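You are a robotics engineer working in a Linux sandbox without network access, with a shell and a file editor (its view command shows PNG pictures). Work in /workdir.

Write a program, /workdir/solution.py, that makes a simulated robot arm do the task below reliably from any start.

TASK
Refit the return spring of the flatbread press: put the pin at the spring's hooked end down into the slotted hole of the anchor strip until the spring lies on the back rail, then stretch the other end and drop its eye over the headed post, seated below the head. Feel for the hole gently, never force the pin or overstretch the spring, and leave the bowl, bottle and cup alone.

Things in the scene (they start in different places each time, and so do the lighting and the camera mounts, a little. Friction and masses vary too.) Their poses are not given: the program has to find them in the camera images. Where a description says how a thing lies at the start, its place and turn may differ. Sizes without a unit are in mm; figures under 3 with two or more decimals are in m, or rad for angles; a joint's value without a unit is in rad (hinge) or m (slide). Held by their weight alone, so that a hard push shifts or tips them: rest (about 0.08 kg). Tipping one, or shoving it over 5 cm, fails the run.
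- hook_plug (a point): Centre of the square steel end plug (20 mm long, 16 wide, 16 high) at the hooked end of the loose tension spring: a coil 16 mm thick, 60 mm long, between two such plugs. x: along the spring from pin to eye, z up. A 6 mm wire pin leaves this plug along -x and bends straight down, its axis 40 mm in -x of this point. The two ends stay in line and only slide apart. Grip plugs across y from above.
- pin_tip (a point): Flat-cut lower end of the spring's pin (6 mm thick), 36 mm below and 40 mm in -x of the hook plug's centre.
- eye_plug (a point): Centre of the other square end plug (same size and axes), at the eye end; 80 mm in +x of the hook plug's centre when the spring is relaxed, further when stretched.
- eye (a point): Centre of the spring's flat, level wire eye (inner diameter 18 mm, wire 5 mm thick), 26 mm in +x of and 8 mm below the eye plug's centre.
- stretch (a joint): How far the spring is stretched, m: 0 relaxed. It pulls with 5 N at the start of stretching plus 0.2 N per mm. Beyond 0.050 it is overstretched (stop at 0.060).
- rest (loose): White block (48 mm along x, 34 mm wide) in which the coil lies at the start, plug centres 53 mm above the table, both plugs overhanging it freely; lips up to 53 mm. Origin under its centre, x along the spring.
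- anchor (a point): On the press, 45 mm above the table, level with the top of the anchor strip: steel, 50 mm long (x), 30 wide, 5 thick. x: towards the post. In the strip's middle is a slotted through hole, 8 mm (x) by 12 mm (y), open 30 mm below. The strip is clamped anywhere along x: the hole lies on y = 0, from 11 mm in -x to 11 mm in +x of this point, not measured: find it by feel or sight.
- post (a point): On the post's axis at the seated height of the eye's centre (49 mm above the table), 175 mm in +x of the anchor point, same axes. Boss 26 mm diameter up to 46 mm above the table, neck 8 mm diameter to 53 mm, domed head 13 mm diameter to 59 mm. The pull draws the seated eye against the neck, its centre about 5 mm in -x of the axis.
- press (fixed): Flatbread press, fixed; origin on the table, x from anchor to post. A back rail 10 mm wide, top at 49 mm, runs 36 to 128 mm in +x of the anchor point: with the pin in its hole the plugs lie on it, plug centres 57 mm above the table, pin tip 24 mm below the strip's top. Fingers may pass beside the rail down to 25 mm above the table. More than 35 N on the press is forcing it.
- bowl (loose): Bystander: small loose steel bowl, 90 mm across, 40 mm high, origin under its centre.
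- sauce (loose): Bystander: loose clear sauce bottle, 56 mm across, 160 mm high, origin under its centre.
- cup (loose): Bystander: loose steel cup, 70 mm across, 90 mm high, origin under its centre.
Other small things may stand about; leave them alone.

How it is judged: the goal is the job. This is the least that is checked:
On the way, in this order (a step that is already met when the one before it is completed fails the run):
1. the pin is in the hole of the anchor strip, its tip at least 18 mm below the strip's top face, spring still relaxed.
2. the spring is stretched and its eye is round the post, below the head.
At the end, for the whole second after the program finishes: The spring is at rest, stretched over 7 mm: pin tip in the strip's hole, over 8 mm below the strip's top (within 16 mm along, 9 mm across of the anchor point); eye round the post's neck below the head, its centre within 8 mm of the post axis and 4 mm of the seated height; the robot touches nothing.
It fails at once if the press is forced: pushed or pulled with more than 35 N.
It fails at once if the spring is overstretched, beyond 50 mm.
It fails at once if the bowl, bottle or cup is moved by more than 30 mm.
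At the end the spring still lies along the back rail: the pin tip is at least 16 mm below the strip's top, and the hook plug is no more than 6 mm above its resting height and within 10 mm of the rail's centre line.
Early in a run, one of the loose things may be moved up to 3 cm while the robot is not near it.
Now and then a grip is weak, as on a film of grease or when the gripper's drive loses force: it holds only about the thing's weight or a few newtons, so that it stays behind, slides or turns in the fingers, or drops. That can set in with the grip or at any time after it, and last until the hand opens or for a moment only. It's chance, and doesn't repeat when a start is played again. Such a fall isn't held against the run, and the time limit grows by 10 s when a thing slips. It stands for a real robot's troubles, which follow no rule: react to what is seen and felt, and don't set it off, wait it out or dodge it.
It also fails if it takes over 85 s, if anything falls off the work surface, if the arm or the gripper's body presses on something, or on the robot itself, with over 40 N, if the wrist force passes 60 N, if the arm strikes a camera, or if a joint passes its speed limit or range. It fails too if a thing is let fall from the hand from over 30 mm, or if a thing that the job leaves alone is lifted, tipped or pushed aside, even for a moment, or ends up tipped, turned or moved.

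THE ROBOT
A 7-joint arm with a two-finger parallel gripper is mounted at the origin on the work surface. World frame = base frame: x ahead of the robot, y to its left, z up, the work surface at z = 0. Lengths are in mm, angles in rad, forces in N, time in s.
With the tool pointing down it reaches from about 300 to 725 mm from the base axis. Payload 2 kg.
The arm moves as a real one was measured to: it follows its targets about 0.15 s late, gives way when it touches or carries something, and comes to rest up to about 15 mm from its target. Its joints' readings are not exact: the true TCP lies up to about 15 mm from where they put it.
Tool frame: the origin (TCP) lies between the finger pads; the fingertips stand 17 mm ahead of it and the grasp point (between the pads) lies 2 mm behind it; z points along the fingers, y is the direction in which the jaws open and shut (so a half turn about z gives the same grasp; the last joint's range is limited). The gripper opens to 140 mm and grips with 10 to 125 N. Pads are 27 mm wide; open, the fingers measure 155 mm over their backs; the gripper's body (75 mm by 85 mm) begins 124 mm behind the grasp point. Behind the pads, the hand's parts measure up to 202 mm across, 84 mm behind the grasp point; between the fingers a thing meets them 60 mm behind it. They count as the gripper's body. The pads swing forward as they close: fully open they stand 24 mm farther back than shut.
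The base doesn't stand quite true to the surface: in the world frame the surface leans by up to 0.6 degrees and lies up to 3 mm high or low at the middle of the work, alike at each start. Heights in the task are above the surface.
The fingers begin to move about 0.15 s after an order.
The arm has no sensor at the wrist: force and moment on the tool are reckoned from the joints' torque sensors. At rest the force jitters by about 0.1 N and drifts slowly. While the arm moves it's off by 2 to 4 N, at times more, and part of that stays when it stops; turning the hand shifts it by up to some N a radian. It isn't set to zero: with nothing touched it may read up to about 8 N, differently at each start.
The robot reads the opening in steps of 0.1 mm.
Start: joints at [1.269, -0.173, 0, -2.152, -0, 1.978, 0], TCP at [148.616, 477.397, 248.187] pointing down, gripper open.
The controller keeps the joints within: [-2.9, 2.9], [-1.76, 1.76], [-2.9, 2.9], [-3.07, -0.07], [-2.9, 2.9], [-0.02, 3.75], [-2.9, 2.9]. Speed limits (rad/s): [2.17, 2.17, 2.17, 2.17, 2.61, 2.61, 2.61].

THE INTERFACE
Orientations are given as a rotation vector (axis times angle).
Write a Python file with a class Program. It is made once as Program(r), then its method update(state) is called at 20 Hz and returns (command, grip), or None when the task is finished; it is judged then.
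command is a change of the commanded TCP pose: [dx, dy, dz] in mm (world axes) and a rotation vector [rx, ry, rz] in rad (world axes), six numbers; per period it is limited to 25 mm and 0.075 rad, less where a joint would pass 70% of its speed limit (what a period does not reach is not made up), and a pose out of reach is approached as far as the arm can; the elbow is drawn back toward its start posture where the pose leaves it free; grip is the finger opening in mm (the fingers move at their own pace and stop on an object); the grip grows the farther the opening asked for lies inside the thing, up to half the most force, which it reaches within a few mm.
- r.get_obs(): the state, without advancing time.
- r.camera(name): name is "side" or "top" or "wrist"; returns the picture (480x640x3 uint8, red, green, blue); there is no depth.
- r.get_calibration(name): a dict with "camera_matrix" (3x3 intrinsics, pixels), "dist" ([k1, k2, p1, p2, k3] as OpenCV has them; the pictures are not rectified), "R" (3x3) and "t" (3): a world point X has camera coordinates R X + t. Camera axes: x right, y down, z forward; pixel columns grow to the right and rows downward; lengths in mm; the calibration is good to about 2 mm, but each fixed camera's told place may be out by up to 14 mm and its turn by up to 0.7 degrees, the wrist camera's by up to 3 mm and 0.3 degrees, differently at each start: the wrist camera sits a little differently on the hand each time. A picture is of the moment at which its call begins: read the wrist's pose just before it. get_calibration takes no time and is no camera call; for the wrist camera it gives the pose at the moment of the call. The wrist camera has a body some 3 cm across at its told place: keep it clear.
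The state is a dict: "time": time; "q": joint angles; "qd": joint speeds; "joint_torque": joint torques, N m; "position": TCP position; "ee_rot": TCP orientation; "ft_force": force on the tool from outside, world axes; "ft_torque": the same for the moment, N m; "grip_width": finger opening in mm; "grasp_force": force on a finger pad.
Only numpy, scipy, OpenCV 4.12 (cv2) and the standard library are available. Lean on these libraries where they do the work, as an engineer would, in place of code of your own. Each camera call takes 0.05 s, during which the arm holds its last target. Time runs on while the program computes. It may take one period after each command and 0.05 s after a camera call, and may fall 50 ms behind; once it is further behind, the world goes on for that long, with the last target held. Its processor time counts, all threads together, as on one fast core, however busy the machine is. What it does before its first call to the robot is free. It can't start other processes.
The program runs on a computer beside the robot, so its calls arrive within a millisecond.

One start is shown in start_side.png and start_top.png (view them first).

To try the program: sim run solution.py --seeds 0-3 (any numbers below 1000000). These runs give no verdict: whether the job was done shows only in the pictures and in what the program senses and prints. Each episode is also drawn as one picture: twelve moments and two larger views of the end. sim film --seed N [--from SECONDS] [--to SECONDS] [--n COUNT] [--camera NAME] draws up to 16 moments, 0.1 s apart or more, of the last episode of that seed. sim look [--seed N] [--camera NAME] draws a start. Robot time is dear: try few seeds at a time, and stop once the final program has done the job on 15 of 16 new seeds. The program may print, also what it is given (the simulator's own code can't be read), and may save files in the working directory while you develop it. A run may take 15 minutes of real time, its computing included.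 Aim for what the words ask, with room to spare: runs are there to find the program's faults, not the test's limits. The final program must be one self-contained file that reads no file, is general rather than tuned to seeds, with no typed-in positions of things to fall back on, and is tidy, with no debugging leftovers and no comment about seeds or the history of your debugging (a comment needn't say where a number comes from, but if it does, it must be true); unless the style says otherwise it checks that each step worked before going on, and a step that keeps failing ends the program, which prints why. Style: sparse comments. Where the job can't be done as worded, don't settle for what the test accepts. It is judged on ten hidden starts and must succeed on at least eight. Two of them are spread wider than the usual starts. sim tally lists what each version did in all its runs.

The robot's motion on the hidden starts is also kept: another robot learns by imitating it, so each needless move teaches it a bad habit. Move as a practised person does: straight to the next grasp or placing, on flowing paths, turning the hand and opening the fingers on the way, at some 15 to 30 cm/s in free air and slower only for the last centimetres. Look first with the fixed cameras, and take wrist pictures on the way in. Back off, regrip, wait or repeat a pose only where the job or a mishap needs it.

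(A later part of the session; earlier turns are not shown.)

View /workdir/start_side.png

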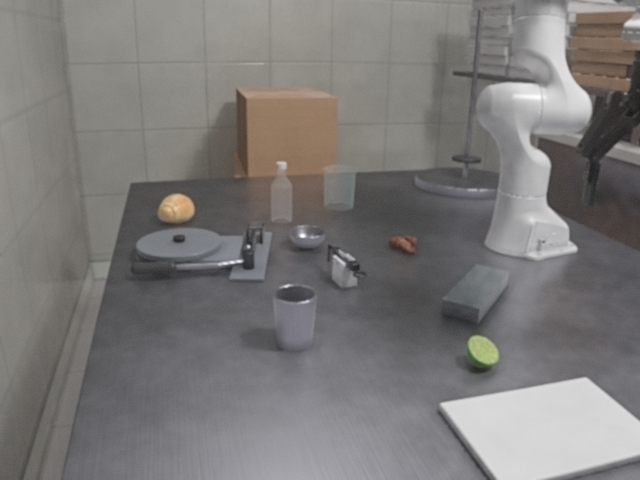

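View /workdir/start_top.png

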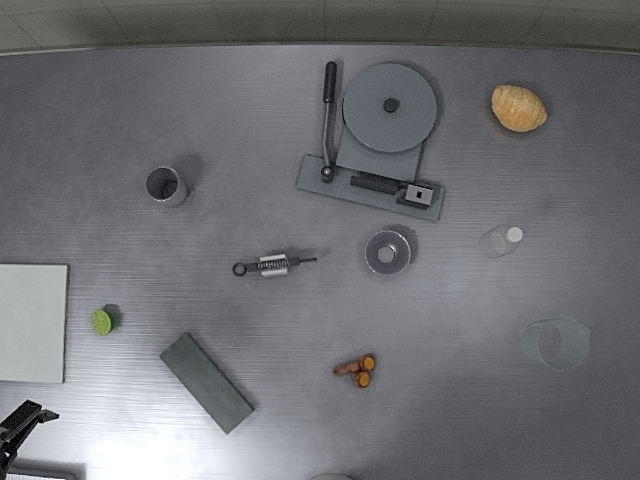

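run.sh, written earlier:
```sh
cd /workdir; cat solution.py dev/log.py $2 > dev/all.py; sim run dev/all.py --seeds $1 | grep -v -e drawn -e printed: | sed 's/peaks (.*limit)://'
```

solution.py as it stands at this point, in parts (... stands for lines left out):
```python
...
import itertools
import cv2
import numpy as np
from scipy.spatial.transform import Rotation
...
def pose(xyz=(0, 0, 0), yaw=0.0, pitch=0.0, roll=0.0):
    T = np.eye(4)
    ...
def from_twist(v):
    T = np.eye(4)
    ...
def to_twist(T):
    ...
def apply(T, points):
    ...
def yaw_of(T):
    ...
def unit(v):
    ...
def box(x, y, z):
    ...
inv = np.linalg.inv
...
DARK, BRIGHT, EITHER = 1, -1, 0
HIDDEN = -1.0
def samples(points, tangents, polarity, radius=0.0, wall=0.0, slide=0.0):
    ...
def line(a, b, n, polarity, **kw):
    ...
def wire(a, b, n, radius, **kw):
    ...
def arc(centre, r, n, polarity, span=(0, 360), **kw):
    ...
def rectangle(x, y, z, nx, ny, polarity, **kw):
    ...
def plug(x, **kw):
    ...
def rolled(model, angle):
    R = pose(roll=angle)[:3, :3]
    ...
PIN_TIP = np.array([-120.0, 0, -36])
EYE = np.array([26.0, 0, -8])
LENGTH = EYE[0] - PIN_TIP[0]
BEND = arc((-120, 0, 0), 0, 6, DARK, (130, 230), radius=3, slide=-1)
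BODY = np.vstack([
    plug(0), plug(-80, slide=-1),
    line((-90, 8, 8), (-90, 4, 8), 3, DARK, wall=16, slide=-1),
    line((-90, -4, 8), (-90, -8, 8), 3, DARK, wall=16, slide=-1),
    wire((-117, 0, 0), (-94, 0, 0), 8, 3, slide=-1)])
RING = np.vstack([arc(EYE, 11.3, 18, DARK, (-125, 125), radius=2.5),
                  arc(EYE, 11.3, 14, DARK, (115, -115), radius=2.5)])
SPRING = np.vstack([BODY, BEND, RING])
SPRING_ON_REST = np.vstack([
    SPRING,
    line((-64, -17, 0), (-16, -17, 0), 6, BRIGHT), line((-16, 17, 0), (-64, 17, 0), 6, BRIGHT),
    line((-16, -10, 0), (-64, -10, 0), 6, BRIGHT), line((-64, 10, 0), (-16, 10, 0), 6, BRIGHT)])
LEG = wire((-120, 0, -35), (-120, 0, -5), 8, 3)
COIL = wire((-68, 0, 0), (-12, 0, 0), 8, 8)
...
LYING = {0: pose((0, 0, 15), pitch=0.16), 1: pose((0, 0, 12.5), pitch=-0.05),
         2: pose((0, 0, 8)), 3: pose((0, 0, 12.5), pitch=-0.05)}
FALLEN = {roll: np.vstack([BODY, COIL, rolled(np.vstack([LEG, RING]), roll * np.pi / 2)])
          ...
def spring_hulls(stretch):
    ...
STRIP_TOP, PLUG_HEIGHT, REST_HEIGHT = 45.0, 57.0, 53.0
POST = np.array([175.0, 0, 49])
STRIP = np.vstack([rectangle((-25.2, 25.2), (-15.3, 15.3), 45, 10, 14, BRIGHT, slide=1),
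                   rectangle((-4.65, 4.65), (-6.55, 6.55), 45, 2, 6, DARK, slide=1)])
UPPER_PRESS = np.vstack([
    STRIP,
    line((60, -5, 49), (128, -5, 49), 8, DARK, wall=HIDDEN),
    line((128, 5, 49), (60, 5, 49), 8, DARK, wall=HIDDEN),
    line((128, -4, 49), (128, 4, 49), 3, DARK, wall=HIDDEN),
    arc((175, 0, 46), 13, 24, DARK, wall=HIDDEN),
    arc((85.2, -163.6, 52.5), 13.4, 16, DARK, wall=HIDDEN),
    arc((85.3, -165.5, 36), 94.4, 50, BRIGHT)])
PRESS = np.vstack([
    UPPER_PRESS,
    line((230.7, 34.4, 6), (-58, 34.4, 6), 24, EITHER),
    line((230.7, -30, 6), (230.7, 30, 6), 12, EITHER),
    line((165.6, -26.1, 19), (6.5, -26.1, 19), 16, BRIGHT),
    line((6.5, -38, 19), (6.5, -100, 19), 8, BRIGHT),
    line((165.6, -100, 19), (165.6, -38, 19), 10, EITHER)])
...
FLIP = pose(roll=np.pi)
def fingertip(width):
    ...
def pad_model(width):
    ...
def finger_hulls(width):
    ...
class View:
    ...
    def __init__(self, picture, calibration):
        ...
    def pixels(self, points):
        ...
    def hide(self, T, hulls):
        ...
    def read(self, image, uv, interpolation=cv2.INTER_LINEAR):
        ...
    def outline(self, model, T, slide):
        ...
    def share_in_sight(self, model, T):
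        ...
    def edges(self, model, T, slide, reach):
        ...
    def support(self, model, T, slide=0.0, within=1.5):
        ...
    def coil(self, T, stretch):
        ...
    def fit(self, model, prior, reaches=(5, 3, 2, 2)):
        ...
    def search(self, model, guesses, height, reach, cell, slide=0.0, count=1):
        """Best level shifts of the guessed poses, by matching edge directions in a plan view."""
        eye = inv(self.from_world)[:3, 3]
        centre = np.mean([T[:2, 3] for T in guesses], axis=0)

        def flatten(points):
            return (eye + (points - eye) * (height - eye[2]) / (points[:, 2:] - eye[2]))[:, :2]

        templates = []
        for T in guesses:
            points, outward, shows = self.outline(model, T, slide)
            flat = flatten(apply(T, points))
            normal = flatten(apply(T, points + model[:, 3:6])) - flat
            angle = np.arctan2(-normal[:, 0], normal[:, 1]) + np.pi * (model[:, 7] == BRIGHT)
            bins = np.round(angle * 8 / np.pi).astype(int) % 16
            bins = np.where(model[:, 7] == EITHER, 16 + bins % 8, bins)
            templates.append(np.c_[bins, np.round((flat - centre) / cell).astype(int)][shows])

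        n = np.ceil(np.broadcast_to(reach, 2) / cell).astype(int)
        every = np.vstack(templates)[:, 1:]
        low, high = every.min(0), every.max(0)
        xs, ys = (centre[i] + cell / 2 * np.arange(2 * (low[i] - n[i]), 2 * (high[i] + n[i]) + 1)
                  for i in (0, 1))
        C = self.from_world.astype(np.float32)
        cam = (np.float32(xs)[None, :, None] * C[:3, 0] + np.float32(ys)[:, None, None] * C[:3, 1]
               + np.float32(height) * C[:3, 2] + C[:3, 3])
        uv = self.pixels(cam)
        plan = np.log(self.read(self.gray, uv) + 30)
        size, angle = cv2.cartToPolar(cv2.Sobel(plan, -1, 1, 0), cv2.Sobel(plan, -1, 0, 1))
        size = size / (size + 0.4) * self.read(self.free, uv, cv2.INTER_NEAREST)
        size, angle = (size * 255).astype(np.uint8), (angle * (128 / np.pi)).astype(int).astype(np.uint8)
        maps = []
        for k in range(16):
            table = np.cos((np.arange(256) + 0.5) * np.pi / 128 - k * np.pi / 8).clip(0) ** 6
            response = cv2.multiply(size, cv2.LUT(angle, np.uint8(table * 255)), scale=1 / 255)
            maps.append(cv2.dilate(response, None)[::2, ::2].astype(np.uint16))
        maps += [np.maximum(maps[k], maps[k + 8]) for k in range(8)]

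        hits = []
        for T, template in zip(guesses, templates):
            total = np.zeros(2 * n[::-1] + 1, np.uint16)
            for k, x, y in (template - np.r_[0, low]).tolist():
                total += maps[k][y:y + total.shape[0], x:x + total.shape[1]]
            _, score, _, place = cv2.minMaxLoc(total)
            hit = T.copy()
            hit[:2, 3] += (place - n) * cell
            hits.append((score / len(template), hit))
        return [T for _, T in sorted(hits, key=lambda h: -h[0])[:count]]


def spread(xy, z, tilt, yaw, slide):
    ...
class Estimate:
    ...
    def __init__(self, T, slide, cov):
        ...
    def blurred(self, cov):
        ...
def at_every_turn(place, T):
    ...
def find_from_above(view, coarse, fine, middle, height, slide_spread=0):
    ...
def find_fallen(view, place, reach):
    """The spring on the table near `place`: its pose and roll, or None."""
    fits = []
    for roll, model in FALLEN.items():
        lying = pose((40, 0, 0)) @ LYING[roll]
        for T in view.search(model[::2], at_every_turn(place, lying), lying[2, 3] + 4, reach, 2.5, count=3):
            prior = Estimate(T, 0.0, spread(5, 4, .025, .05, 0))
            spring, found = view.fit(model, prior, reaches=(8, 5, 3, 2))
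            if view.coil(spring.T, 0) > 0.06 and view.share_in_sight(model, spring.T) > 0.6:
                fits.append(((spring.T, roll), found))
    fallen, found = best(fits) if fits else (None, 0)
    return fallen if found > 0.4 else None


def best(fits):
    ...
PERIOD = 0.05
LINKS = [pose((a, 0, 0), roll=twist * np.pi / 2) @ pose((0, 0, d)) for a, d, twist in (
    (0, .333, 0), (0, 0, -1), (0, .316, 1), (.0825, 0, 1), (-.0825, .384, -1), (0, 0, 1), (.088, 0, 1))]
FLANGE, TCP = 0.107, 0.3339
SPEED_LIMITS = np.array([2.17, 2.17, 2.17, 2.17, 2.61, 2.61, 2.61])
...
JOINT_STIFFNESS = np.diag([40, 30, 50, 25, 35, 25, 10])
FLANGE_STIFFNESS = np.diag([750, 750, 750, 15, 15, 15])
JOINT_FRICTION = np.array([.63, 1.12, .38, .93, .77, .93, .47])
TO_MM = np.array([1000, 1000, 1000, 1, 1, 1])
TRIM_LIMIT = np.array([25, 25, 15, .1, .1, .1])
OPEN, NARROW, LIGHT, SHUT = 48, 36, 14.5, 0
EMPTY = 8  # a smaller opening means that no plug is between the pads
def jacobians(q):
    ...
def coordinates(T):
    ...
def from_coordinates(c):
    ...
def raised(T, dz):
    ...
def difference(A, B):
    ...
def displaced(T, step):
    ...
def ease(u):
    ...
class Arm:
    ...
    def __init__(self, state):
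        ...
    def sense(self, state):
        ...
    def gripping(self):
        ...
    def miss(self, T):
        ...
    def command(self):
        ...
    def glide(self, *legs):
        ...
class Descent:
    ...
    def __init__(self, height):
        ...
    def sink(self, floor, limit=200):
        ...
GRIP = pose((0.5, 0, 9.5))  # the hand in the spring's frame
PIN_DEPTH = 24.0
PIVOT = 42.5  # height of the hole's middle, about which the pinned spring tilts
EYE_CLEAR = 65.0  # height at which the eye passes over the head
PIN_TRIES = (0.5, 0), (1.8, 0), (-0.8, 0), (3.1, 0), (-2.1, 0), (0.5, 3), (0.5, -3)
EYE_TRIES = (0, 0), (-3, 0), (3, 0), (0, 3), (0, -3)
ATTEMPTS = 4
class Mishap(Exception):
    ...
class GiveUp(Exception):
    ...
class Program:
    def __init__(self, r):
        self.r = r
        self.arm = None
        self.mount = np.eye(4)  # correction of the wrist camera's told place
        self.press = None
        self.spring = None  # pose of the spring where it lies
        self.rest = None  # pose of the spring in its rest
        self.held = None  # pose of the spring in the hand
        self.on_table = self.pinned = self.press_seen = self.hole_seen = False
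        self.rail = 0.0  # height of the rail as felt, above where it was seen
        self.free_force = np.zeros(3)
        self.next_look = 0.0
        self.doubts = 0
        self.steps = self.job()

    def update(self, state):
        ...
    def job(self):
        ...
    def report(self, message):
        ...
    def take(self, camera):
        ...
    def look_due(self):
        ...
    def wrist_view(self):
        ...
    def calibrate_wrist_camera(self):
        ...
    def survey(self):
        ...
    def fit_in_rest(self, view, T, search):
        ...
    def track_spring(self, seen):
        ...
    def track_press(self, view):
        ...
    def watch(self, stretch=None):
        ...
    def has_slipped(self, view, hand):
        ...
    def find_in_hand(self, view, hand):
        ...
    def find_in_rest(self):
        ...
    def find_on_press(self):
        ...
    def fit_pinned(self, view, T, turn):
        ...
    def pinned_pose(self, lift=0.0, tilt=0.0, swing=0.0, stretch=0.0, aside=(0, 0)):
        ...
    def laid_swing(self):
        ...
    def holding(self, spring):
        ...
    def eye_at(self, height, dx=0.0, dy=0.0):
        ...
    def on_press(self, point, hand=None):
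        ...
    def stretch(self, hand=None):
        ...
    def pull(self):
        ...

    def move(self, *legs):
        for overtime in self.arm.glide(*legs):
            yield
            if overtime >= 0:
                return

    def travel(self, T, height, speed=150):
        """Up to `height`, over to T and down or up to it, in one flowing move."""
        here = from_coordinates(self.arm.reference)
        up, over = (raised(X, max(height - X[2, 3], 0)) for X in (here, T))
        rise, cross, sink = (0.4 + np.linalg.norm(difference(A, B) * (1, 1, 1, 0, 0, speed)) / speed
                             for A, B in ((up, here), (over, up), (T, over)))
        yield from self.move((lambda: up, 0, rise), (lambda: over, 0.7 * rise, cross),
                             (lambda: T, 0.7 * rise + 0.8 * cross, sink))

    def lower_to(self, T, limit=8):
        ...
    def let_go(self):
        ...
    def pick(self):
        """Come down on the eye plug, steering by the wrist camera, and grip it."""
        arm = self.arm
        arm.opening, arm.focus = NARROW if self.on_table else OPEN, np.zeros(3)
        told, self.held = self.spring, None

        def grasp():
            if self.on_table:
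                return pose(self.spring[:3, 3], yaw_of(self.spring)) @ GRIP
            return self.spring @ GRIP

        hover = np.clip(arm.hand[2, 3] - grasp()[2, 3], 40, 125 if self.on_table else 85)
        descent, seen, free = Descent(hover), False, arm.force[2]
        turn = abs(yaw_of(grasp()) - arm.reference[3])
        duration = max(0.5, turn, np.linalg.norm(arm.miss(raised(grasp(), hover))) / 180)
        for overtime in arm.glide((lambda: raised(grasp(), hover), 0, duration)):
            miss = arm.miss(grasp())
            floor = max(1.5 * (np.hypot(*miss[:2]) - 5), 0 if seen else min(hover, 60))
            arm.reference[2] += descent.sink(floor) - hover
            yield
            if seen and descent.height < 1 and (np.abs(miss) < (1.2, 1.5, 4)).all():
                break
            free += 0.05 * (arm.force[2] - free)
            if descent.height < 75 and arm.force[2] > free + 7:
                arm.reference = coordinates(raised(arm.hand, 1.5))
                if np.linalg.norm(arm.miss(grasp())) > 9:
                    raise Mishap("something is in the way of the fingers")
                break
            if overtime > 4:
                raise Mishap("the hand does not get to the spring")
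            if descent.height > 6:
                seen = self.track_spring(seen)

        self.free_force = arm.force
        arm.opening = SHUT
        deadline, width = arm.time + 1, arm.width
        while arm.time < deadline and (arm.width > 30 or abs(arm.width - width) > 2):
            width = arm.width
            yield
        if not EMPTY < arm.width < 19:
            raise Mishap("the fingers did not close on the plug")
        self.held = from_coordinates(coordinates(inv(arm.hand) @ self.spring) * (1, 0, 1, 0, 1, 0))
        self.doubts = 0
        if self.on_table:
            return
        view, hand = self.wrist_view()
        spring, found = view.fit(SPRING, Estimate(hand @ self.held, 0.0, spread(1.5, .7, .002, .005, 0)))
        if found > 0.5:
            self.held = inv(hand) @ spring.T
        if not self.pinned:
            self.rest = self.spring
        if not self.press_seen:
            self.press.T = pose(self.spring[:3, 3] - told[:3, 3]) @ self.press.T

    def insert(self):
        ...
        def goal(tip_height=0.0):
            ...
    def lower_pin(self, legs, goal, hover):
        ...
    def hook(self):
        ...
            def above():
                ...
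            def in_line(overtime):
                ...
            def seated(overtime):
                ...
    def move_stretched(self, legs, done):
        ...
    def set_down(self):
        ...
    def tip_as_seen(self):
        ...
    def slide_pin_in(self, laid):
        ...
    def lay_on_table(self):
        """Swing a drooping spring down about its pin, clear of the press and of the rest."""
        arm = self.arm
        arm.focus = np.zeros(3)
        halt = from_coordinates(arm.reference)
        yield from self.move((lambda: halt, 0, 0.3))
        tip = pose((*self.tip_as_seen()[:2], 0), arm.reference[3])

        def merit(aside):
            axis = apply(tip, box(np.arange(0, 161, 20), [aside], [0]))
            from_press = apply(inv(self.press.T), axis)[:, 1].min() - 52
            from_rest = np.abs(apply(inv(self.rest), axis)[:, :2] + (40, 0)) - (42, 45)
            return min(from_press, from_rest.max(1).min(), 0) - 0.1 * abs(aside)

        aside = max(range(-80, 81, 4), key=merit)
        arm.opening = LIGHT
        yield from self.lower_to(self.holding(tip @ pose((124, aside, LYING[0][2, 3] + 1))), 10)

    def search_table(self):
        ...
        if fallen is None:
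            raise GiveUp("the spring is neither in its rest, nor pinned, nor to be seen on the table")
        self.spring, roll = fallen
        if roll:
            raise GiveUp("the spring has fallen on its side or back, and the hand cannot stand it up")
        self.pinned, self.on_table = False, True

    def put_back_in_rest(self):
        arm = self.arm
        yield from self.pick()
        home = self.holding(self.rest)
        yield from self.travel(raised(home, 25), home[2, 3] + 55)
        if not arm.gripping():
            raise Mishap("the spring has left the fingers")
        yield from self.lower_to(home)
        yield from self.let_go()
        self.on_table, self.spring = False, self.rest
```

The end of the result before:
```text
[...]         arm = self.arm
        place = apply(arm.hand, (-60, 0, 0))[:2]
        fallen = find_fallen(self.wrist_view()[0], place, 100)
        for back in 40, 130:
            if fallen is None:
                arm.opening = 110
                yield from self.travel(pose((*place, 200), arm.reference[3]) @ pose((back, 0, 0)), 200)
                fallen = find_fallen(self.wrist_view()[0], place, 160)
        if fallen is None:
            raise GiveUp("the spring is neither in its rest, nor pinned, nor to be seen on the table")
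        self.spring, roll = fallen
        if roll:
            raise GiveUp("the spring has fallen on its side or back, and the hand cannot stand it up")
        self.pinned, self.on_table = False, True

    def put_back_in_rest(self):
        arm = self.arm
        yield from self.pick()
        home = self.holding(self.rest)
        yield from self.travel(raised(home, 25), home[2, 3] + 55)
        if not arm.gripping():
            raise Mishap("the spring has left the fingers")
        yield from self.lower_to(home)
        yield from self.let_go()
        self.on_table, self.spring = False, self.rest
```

```bash
cd /workdir && python3 - <<'E'
s=open('solution.py').read()
def rep(a,b):
    global s
    assert s.count(a)==1,a
    s=s.replace(a,b)
rep('def travel(self, T, height, speed=150):','def travel(self, T, height):')
rep('''        rise, cross, sink = (0.4 + np.linalg.norm(difference(A, B) * (1, 1, 1, 0, 0, speed)) / speed
''','''        rise, cross, sink = (0.4 + np.linalg.norm(difference(A, B) / (150, 150, 150, 1, 1, 1))
''')
rep('''        halt = from_coordinates(arm.reference)
        yield from self.move((lambda: halt, 0, 0.3))
''','''        clear = raised(from_coordinates(arm.reference), max(95 - arm.reference[2], 0))
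        yield from self.move((lambda: clear, 0, 0.45))
''')
rep('''        for T in view.search(model[::2], at_every_turn(place, lying), lying[2, 3] + 4, reach, 2.5, count=3):
''','''        guesses = at_every_turn(place, lying)
        for T in view.search(model[::2], guesses, lying[2, 3] + 4, reach, 2.5, count=3):
''')
rep('''        size, angle = (size * 255).astype(np.uint8), (angle * (128 / np.pi)).astype(int).astype(np.uint8)
''','''        size = (size * 255).astype(np.uint8)
        angle = (angle * (128 / np.pi)).astype(int).astype(np.uint8)
''')
rep('''        self.rail = 0.0  # height''','''        self.rail = 0.0  # height''')
rep('''        self.doubts = 0
        self.steps''','''        self.doubts = 0  # pictures in a row that show the spring moved in the fingers
        self.steps''')
rep('''        if not self.press_seen:
            self.press.T = pose(''','''        if not self.press_seen:  # the top camera errs alike for spring and press
            self.press.T = pose(''')
rep('''    def put_back_in_rest(self):
''','''    def put_back_in_rest(self):
        """On the table the spring slopes; from its rest it can be gripped level."""
''')
open('solution.py','w').write(s)
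E
awk 'length>105' solution.py; python3 -m pyflakes solution.py 2>/dev/null
cat > dev/fH.py <<'E'

_ea=_Base.eye_at
_Base.eye_at=lambda s,h,dx=0.,dy=0.: _ea(s,h,dx+(-7 if dx>-4 else 0),dy)
E
sh dev/run.sh 20 dev/fH.py; sim tally | tail -2
```

```text
seed 20: ran (15.57 s, 0.12 s of it while the program computed)
   {'wrist_N': 10.41, 'joint_speed': 0.4}
    14.3 s: the spring is refitted
    log 4495 h -3.2 rail 0.7 held [ 0.98  0.08 -9.38] entry [0.39 0.4 ] gmin 62.353776530362666
1 run
version 25, dev/all.py: 1 runs, on seeds 20; peak wrist force 10 N, highest fall 0 mm, largest shift of a thing to be left alone 0 mm
The program as it stands hasn't run.
```

```bash
cd /workdir && python3 dev/show.py 4495 l 11.5 14.3 | cut -c1-200 | sed -E 's/ b \[[^]]*\]//' | awk 'NR%2'; cat > dev/ends.py <<'E'
import sys,glob,os,cv2,numpy as np
out=[]
for s in sys.argv[1:]:
    f=max(glob.glob(f'/workdir/pics/film_*_{s}.png'),key=os.path.getmtime);im=cv2.imread(f)[675:1025,150:410].copy()
    im=cv2.convertScaleAbs(im,alpha=min(2.2,130/np.median(im)));im=cv2.resize(im,None,fx=1.4,fy=1.4,interpolation=cv2.INTER_CUBIC);cv2.putText(im,s,(5,25),0,.8,(0,255,255),2);out.append(im)
while len(out)%4: out.append(out[0]*0)
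cv2.imwrite('/tmp/e.png',np.vstack([np.hstack(out[i:i+4]) for i in range(0,len(out),4)]))
E
python3 dev/ends.py 14 16 17 20
```

View /tmp/e.png

```text
11.57 hook/move_st e [-0.0 -0.7  1.3 -0.2  0.0 -0.1] F [-11.2  -1.1  -1.9] My3.62 w12.4 g62 tip[ 28.0   0.7 -22.0] eye[-7.4  1.0 15.5] p-5.4
11.68 hook/move_st e [ 0.3 -0.5  1.1 -0.1  0.0 -0.0] F [-10.0  -1.3  -2.3] My3.53 w12.4 g62 tip[ 28.0   0.7 -21.9] eye[-7.4  0.7 15.6] p-5.4
11.82 hook/move_st e [ 0.3 -0.5  0.9 -0.1  0.0  0.0] F [-10.7  -1.2  -2.5] My3.53 w12.4 g62 tip[ 28.0   0.7 -21.7] eye[-7.4  0.6 15.6] p-5.3
11.97 hook/move_st e [ 0.9 -0.5  0.1 -0.1  0.0  0.0] F [-11.2  -0.5  -2.2] My3.48 w12.4 g62 tip[ 27.2   0.9 -21.2] eye[-8.0  0.7 15.5] p-5.0
12.07 hook/move_st e [ 0.8 -0.2 -0.4 -0.1  0.1  0.1] F [-11.6   0.0  -1.9] My3.53 w12.4 g62 tip[ 26.9   0.6 -21.0] eye[-7.9  0.4 14.6] p-4.6
12.22 hook/move_st e [-1.1  0.3 -1.3  0.0  0.4  0.2] F [-11.1   0.6  -1.4] My3.38 w12.4 g63 tip[ 28.0   0.3 -21.3] eye[-6.2 -0.1 11.8] p-3.6
12.38 hook/move_st e [-4.0  0.2 -2.4  0.1  0.6  0.1] F [-9.7  0.1 -0.4] My2.99 w12.4 g63 tip[ 30.1   0.4 -21.4] eye[-3.5  0.1  8.9] p-2.5
12.47 hook/move_st e [-4.7  0.0 -1.8  0.1  0.6  0.1] F [-9.1 -0.3 -2.5] My2.85 w12.4 g62 tip[ 30.4   0.4 -22.6] eye[-2.7  0.2  5.5] p-1.6
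12.62 hook/move_st e [-2.7  0.8 -2.0  0.2  0.5  0.1] F [-8.5  1.2  2.7] My2.89 w12.4 g63 tip[ 27.5  -0.1 -22.9] eye[-4.8 -0.5  1.8] p-0.3
12.72 hook e [-2.5  0.8 -3.0  0.3  0.4  0.2] F [-8.8  1.8  4.1] My2.72 w12.4 g63 tip[ 27.2  -0.2 -21.8] eye[-4.8 -0.6  1.5] p0.3
12.82 hook e [-2.3  0.7 -3.6  0.3  0.4  0.2] F [-8.4  1.4  4.6] My2.56 w12.4 g63 tip[ 27.1  -0.2 -21.2] eye[-4.9 -0.6  1.4] p0.5
12.93 hook e [-2.0  0.6 -3.5  0.3  0.4  0.2] F [-8.1  1.5  4.6] My2.28 w12.4 g63 tip[ 27.0  -0.3 -21.2] eye[-4.9 -0.6  1.4] p0.6
13.03 hook e [-1.3  0.7 -2.6  0.3  0.1  0.2] F [-5.5  1.6  4.4] My1.60 w12.4 g63 tip[ 26.8  -0.2 -21.3] eye[-5.2 -0.6  1.4] p0.5
13.12 hook e [ 0.1  0.7 -1.2  0.2 -0.0  0.2] F [-0.4  3.6  5.4] My-0.01 w12.4 g63 tip[ 26.3  -0.2 -22.1] eye[-5.8 -0.7  1.5] p0.2
13.22 hook e [ 0.9  0.6 -0.3  0.2 -0.0  0.2] F [ 2.2  1.8  4.2] My-0.79 w12.4 g63 tip[ 26.2  -0.2 -22.8] eye[-6.0 -0.6  1.6] p-0.2
13.32 let_go e [ 1.0  0.6 -0.1  0.2 -0.0  0.2] F [ 1.8  2.1  4.4] My-0.48 w12.4 g63 tip[ 26.3  -0.2 -23.0] eye[-6.0 -0.6  1.6] p-0.2
13.43 let_go e [ 1.0  0.6 -0.1  0.2 -0.0  0.2] F [ 1.8  1.9  4.5] My-0.48 w12.4 g63 tip[ 26.3  -0.2 -23.0] eye[-6.0 -0.6  1.6] p-0.2
13.53 let_go/move e [ 1.2  0.2  0.3  0.1 -0.0  0.2] F [ 0.4  0.8  0.1] My-0.02 w22.3 g0 tip[ 26.1   0.2 -23.4] eye[-6.2 -0.2  1.2] p-0.2
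13.62 let_go/move e [ 1.9 -0.1  1.0  0.1 -0.1  0.3] F [-0.6  0.9  1.0] My0.18 w46.5 g0 tip[ 25.4   0.7 -24.0] eye[-6.9  0.1  0.6] p-0.2
13.72 let_go/move e [ 2.0 -0.1  1.8  0.0 -0.1  0.3] F [-0.6 -0.3  1.1] My0.15 w48.0 g0 tip[ 25.3   0.8 -24.0] eye[-7.1  0.1  0.6] p-0.2
13.82 let_go/move e [ 2.0  0.3  4.4 -0.0 -0.1  0.2] F [-0.3 -0.0 -0.4] My0.11 w48.0 g0 tip[ 25.2   0.3 -22.0] eye[-7.1 -0.3  2.4] p-0.2
13.93 let_go/move e [ 1.7  2.2  6.0 -0.0 -0.1  0.1] F [-1.6 -0.8 -1.8] My0.15 w48.0 g0 tip[ 25.2  -1.9 -14.0] eye[-7.1 -2.4 10.3] p-0.1
14.03 let_go/move e [ 1.4  3.5  3.9  0.1 -0.1  0.0] F [ 0.2 -0.4 -0.9] My0.06 w48.0 g0 tip[25.2 -3.4  0.6] eye[-7.0 -3.8 24.9] p-0.1
14.12 let_go/move e [ 1.1  2.6 -0.6  0.1 -0.1 -0.0] F [-1.3 -2.3  0.9] My0.14 w48.0 g0 tip[25.2 -2.6 16.9] eye[-7.1 -2.9 41.3] p-0.1
14.28  e [ 1.3 -0.2 -9.6  0.0 -0.1 -0.0] F [-0.4 -0.5  1.5] My0.10 w48.0 g0 tip[ 26.7   0.7  30.4] eye[-5.5  0.6 54.8] p-0.2
```

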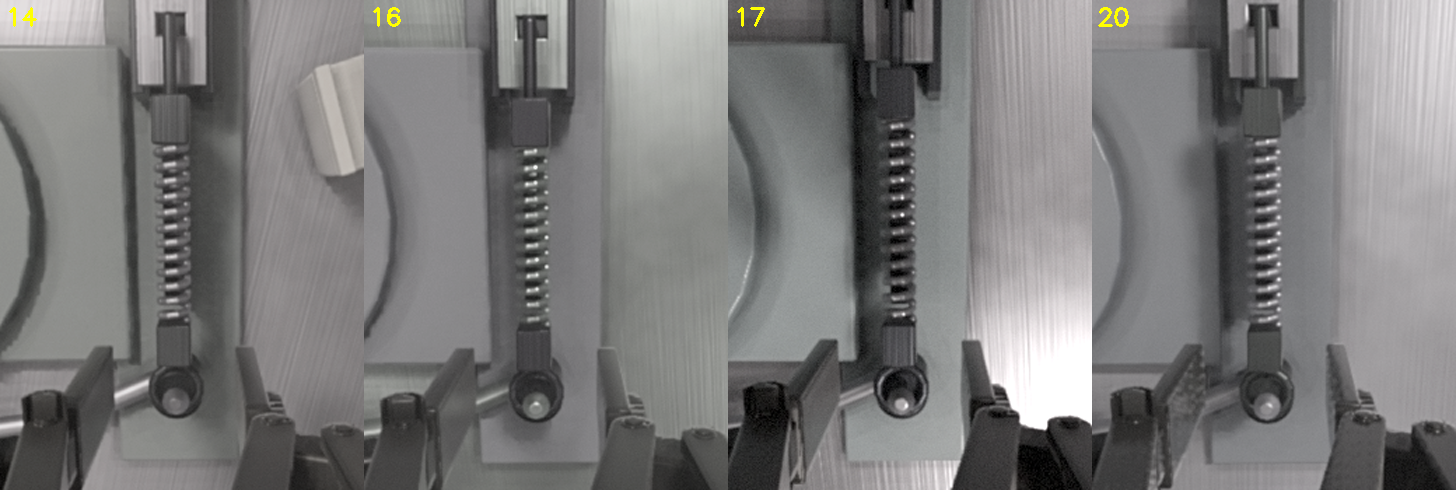

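```bash
cd /workdir && sim run solution.py --seeds 100-107 | grep -v -e drawn -e printed:; sim tally | tail -2; python3 dev/ends.py 100 101 102 103 104 105 106 107
```

View /tmp/e.png

```text
seed 100: ran (17.97 s, 0.12 s of it while the program computed)
  peaks (forces smoothed over 0.04 s; joint_speed as a share of its limit): {'wrist_N': 10.57, 'joint_speed': 0.31}
    16.7 s: the spring is refitted
seed 101: ran (16.98 s, 0.13 s of it while the program computed)
  peaks (forces smoothed over 0.04 s; joint_speed as a share of its limit): {'wrist_N': 12.5, 'joint_speed': 0.38}
    15.7 s: the spring is refitted
seed 102: ran (18.44 s, 0.14 s of it while the program computed)
  peaks (forces smoothed over 0.04 s; joint_speed as a share of its limit): {'wrist_N': 11.3, 'joint_speed': 0.33}
    17.1 s: the spring is refitted
seed 103: ran (16.68 s, 0.13 s of it while the program computed)
  peaks (forces smoothed over 0.04 s; joint_speed as a share of its limit): {'wrist_N': 9.77, 'joint_speed': 0.31}
    15.4 s: the spring is refitted
seed 104: ran (14.33 s, 0.13 s of it while the program computed)
  peaks (forces smoothed over 0.04 s; joint_speed as a share of its limit): {'wrist_N': 11.9, 'joint_speed': 0.36}
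    13.0 s: the spring is refitted
seed 105: ran (14.98 s, 0.13 s of it while the program computed)
  peaks (forces smoothed over 0.04 s; joint_speed as a share of its limit): {'wrist_N': 11.83, 'joint_speed': 0.37}
    13.7 s: the spring is refitted
seed 106: ran (17.34 s, 0.14 s of it while the program computed)
  peaks (forces smoothed over 0.04 s; joint_speed as a share of its limit): {'wrist_N': 9.57, 'joint_speed': 0.31}
    16.0 s: the spring is refitted
seed 107: ran (15.62 s, 0.12 s of it while the program computed)
  peaks (forces smoothed over 0.04 s; joint_speed as a share of its limit): {'wrist_N': 11.33, 'joint_speed': 0.36}
    14.3 s: the spring is refitted
8 run
version 25, dev/all.py: 1 runs, on seeds 20; peak wrist force 10 N, highest fall 0 mm, largest shift of a thing to be left alone 0 mm
version 26, solution.py as it stands: 8 runs, on seeds 100-107; peak wrist force 12 N, highest fall 0 mm, largest shift of a thing to be left alone 0 mm
```

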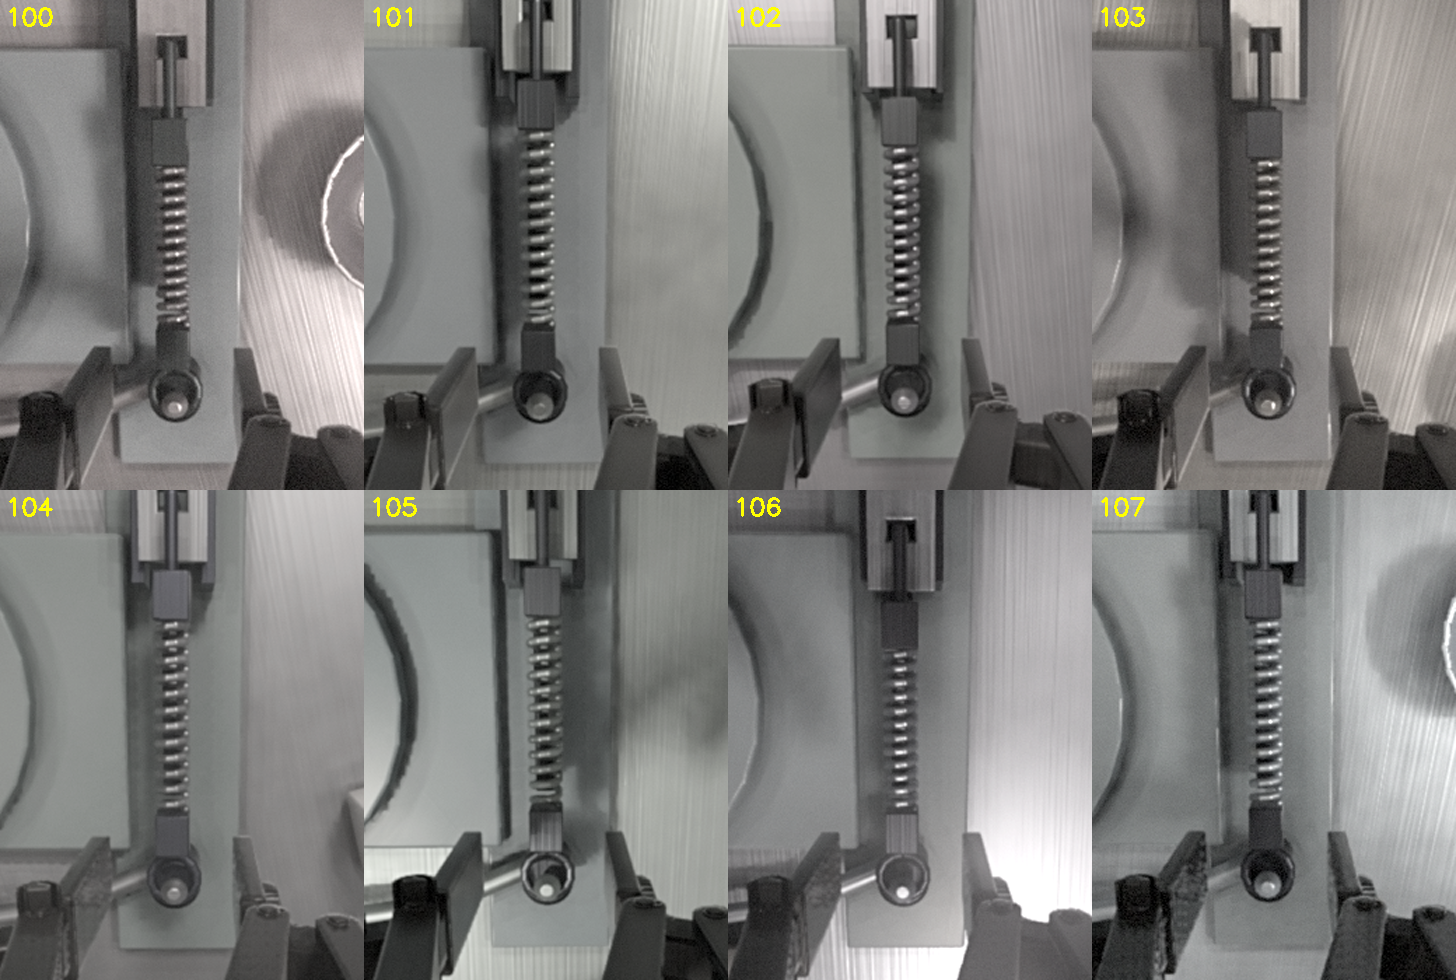

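```bash
cd /workdir && sim run solution.py --seeds 108-115 | grep -v -e drawn -e printed:; sim tally | tail -1; python3 dev/ends.py 108 109 110 111 112 113 114 115
```

View /tmp/e.png

```text
seed 108: ran (15.63 s, 0.13 s of it while the program computed)
  peaks (forces smoothed over 0.04 s; joint_speed as a share of its limit): {'wrist_N': 12.31, 'joint_speed': 0.28}
    14.3 s: the spring is refitted
seed 109: ran (16.44 s, 0.14 s of it while the program computed)
  peaks (forces smoothed over 0.04 s; joint_speed as a share of its limit): {'wrist_N': 11.65, 'joint_speed': 0.31}
    15.1 s: the spring is refitted
seed 110: ran (15.29 s, 0.14 s of it while the program computed)
  peaks (forces smoothed over 0.04 s; joint_speed as a share of its limit): {'wrist_N': 12.36, 'joint_speed': 0.27}
    14.0 s: the spring is refitted
seed 111: ran (17.18 s, 0.13 s of it while the program computed)
  peaks (forces smoothed over 0.04 s; joint_speed as a share of its limit): {'wrist_N': 10.61, 'joint_speed': 0.34}
    15.9 s: the spring is refitted
seed 112: ran (14.77 s, 0.12 s of it while the program computed)
  peaks (forces smoothed over 0.04 s; joint_speed as a share of its limit): {'wrist_N': 12.75, 'joint_speed': 0.29}
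    13.5 s: the spring is refitted
seed 113: ran (17.02 s, 0.12 s of it while the program computed)
  peaks (forces smoothed over 0.04 s; joint_speed as a share of its limit): {'wrist_N': 11.45, 'joint_speed': 0.32}
    15.7 s: the spring is refitted
seed 114: ran (17.13 s, 0.13 s of it while the program computed)
  peaks (forces smoothed over 0.04 s; joint_speed as a share of its limit): {'wrist_N': 12.73, 'joint_speed': 0.4}
    15.8 s: the spring is refitted
seed 115: ran (15.18 s, 0.13 s of it while the program computed)
  peaks (forces smoothed over 0.04 s; joint_speed as a share of its limit): {'wrist_N': 13.57, 'joint_speed': 0.38}
    13.9 s: the spring is refitted
8 run
version 26, solution.py as it stands: 16 runs, on seeds 100-115; peak wrist force 14 N, highest fall 0 mm, largest shift of a thing to be left alone 0 mm
```

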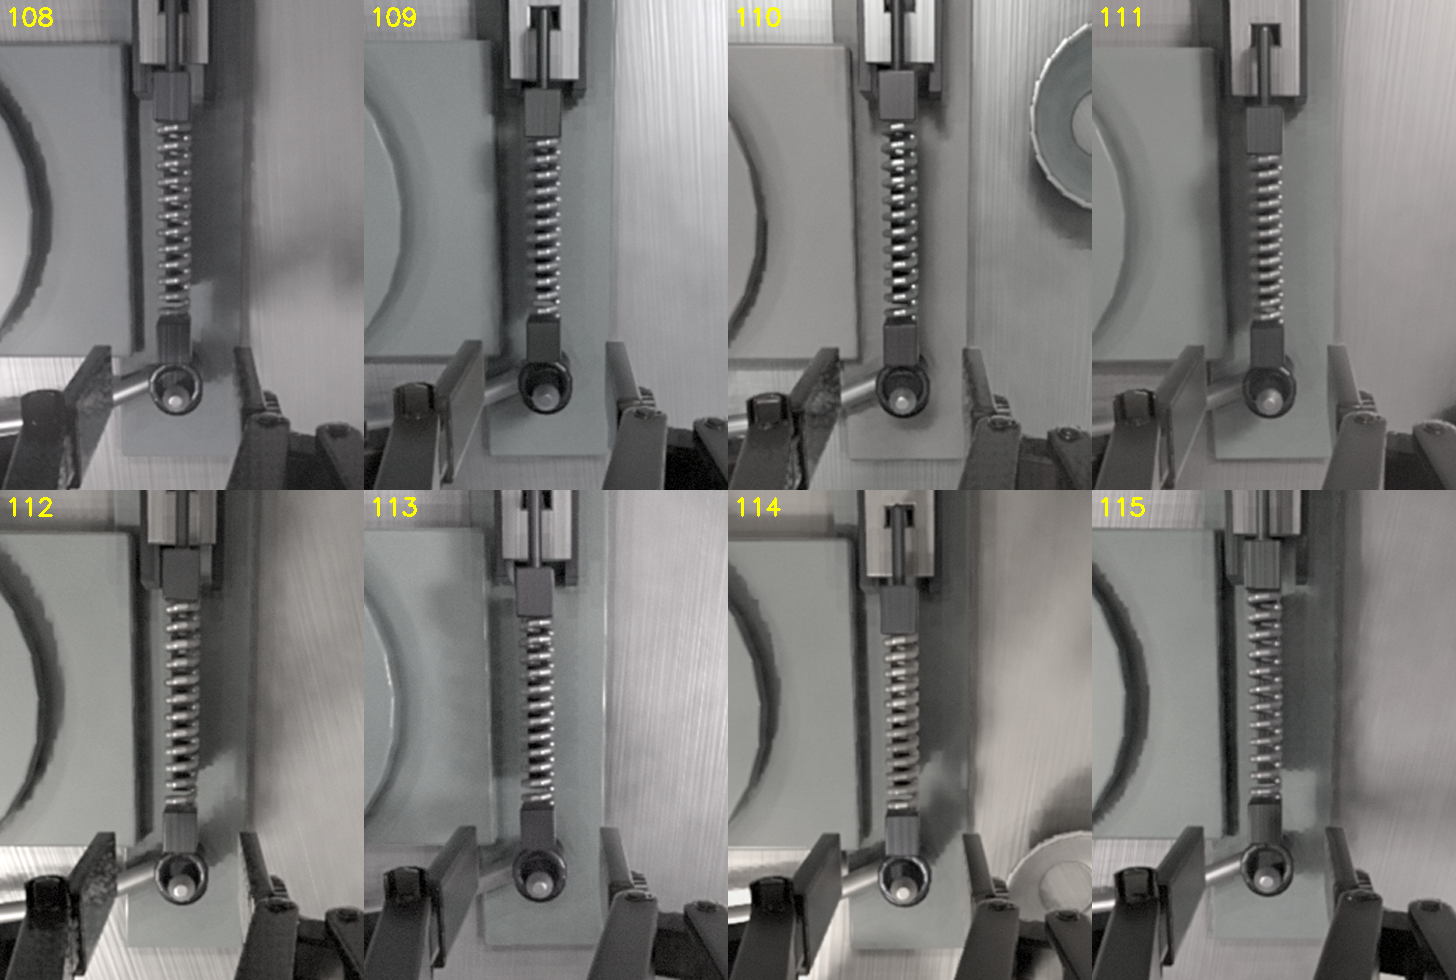

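```bash
cd /workdir && python3 - <<'E'
import ast,re
s=open('solution.py').read();t=ast.parse(s)
names=[n.name for n in ast.walk(t) if isinstance(n,(ast.FunctionDef,ast.ClassDef))]+[x.id for n in t.body if isinstance(n,ast.Assign) for g in n.targets for x in ast.walk(g) if isinstance(x,ast.Name)]
print('used once:',[n for n in names if len(re.findall(r'\b'+n+r'\b',s))<2]); print(len(s.splitlines()),'lines')
E
grep -n -i -E 'seed|debug|open\(|pickle|^import|^from' solution.py; sim tally | tail -13
```

```text
used once: ['Program']
1080 lines
8:import itertools
10:import cv2
11:import numpy as np
12:from scipy.spatial.transform import Rotation
versions 1-14: 38 runs
version 15, dev/all.py: 1 runs, on seeds 14; peak wrist force 11 N, highest fall 0 mm, largest shift of a thing to be left alone 2 mm
version 16, dev/all.py: 1 runs, on seeds 15; peak wrist force 8 N, highest fall 26 mm, largest shift of a thing to be left alone 63 mm
version 17, dev/all.py: 1 runs, on seeds 16; peak wrist force 10 N, highest fall 0 mm, largest shift of a thing to be left alone 0 mm
version 18, dev/all.py: 1 runs, on seeds 17; peak wrist force 3 N, highest fall 20 mm, largest shift of a thing to be left alone 0 mm
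version 19, dev/all.py: 1 runs, on seeds 17; peak wrist force 3 N, highest fall 0 mm, largest shift of a thing to be left alone 0 mm
version 20, dev/all.py: 1 runs, on seeds 17; peak wrist force 13 N, highest fall 1 mm, largest shift of a thing to be left alone 0 mm
version 21, dev/all.py: 2 runs, on seeds 18-19; peak wrist force 60 N, highest fall 79 mm, largest shift of a thing to be left alone 5 mm
version 22, dev/all.py: 2 runs, on seeds 18-19; peak wrist force 30 N, highest fall 51 mm, largest shift of a thing to be left alone 36 mm
version 23, dev/all.py: 1 runs, on seeds 19; peak wrist force 23 N, highest fall 57 mm, largest shift of a thing to be left alone 6 mm
version 24, dev/all.py: 1 runs, on seeds 19; peak wrist force 43 N, highest fall 45 mm, largest shift of a thing to be left alone 39 mm
version 25, dev/all.py: 1 runs, on seeds 20; peak wrist force 10 N, highest fall 0 mm, largest shift of a thing to be left alone 0 mm
version 26, solution.py as it stands: 16 runs, on seeds 100-115; peak wrist force 14 N, highest fall 0 mm, largest shift of a thing to be left alone 0 mm
```

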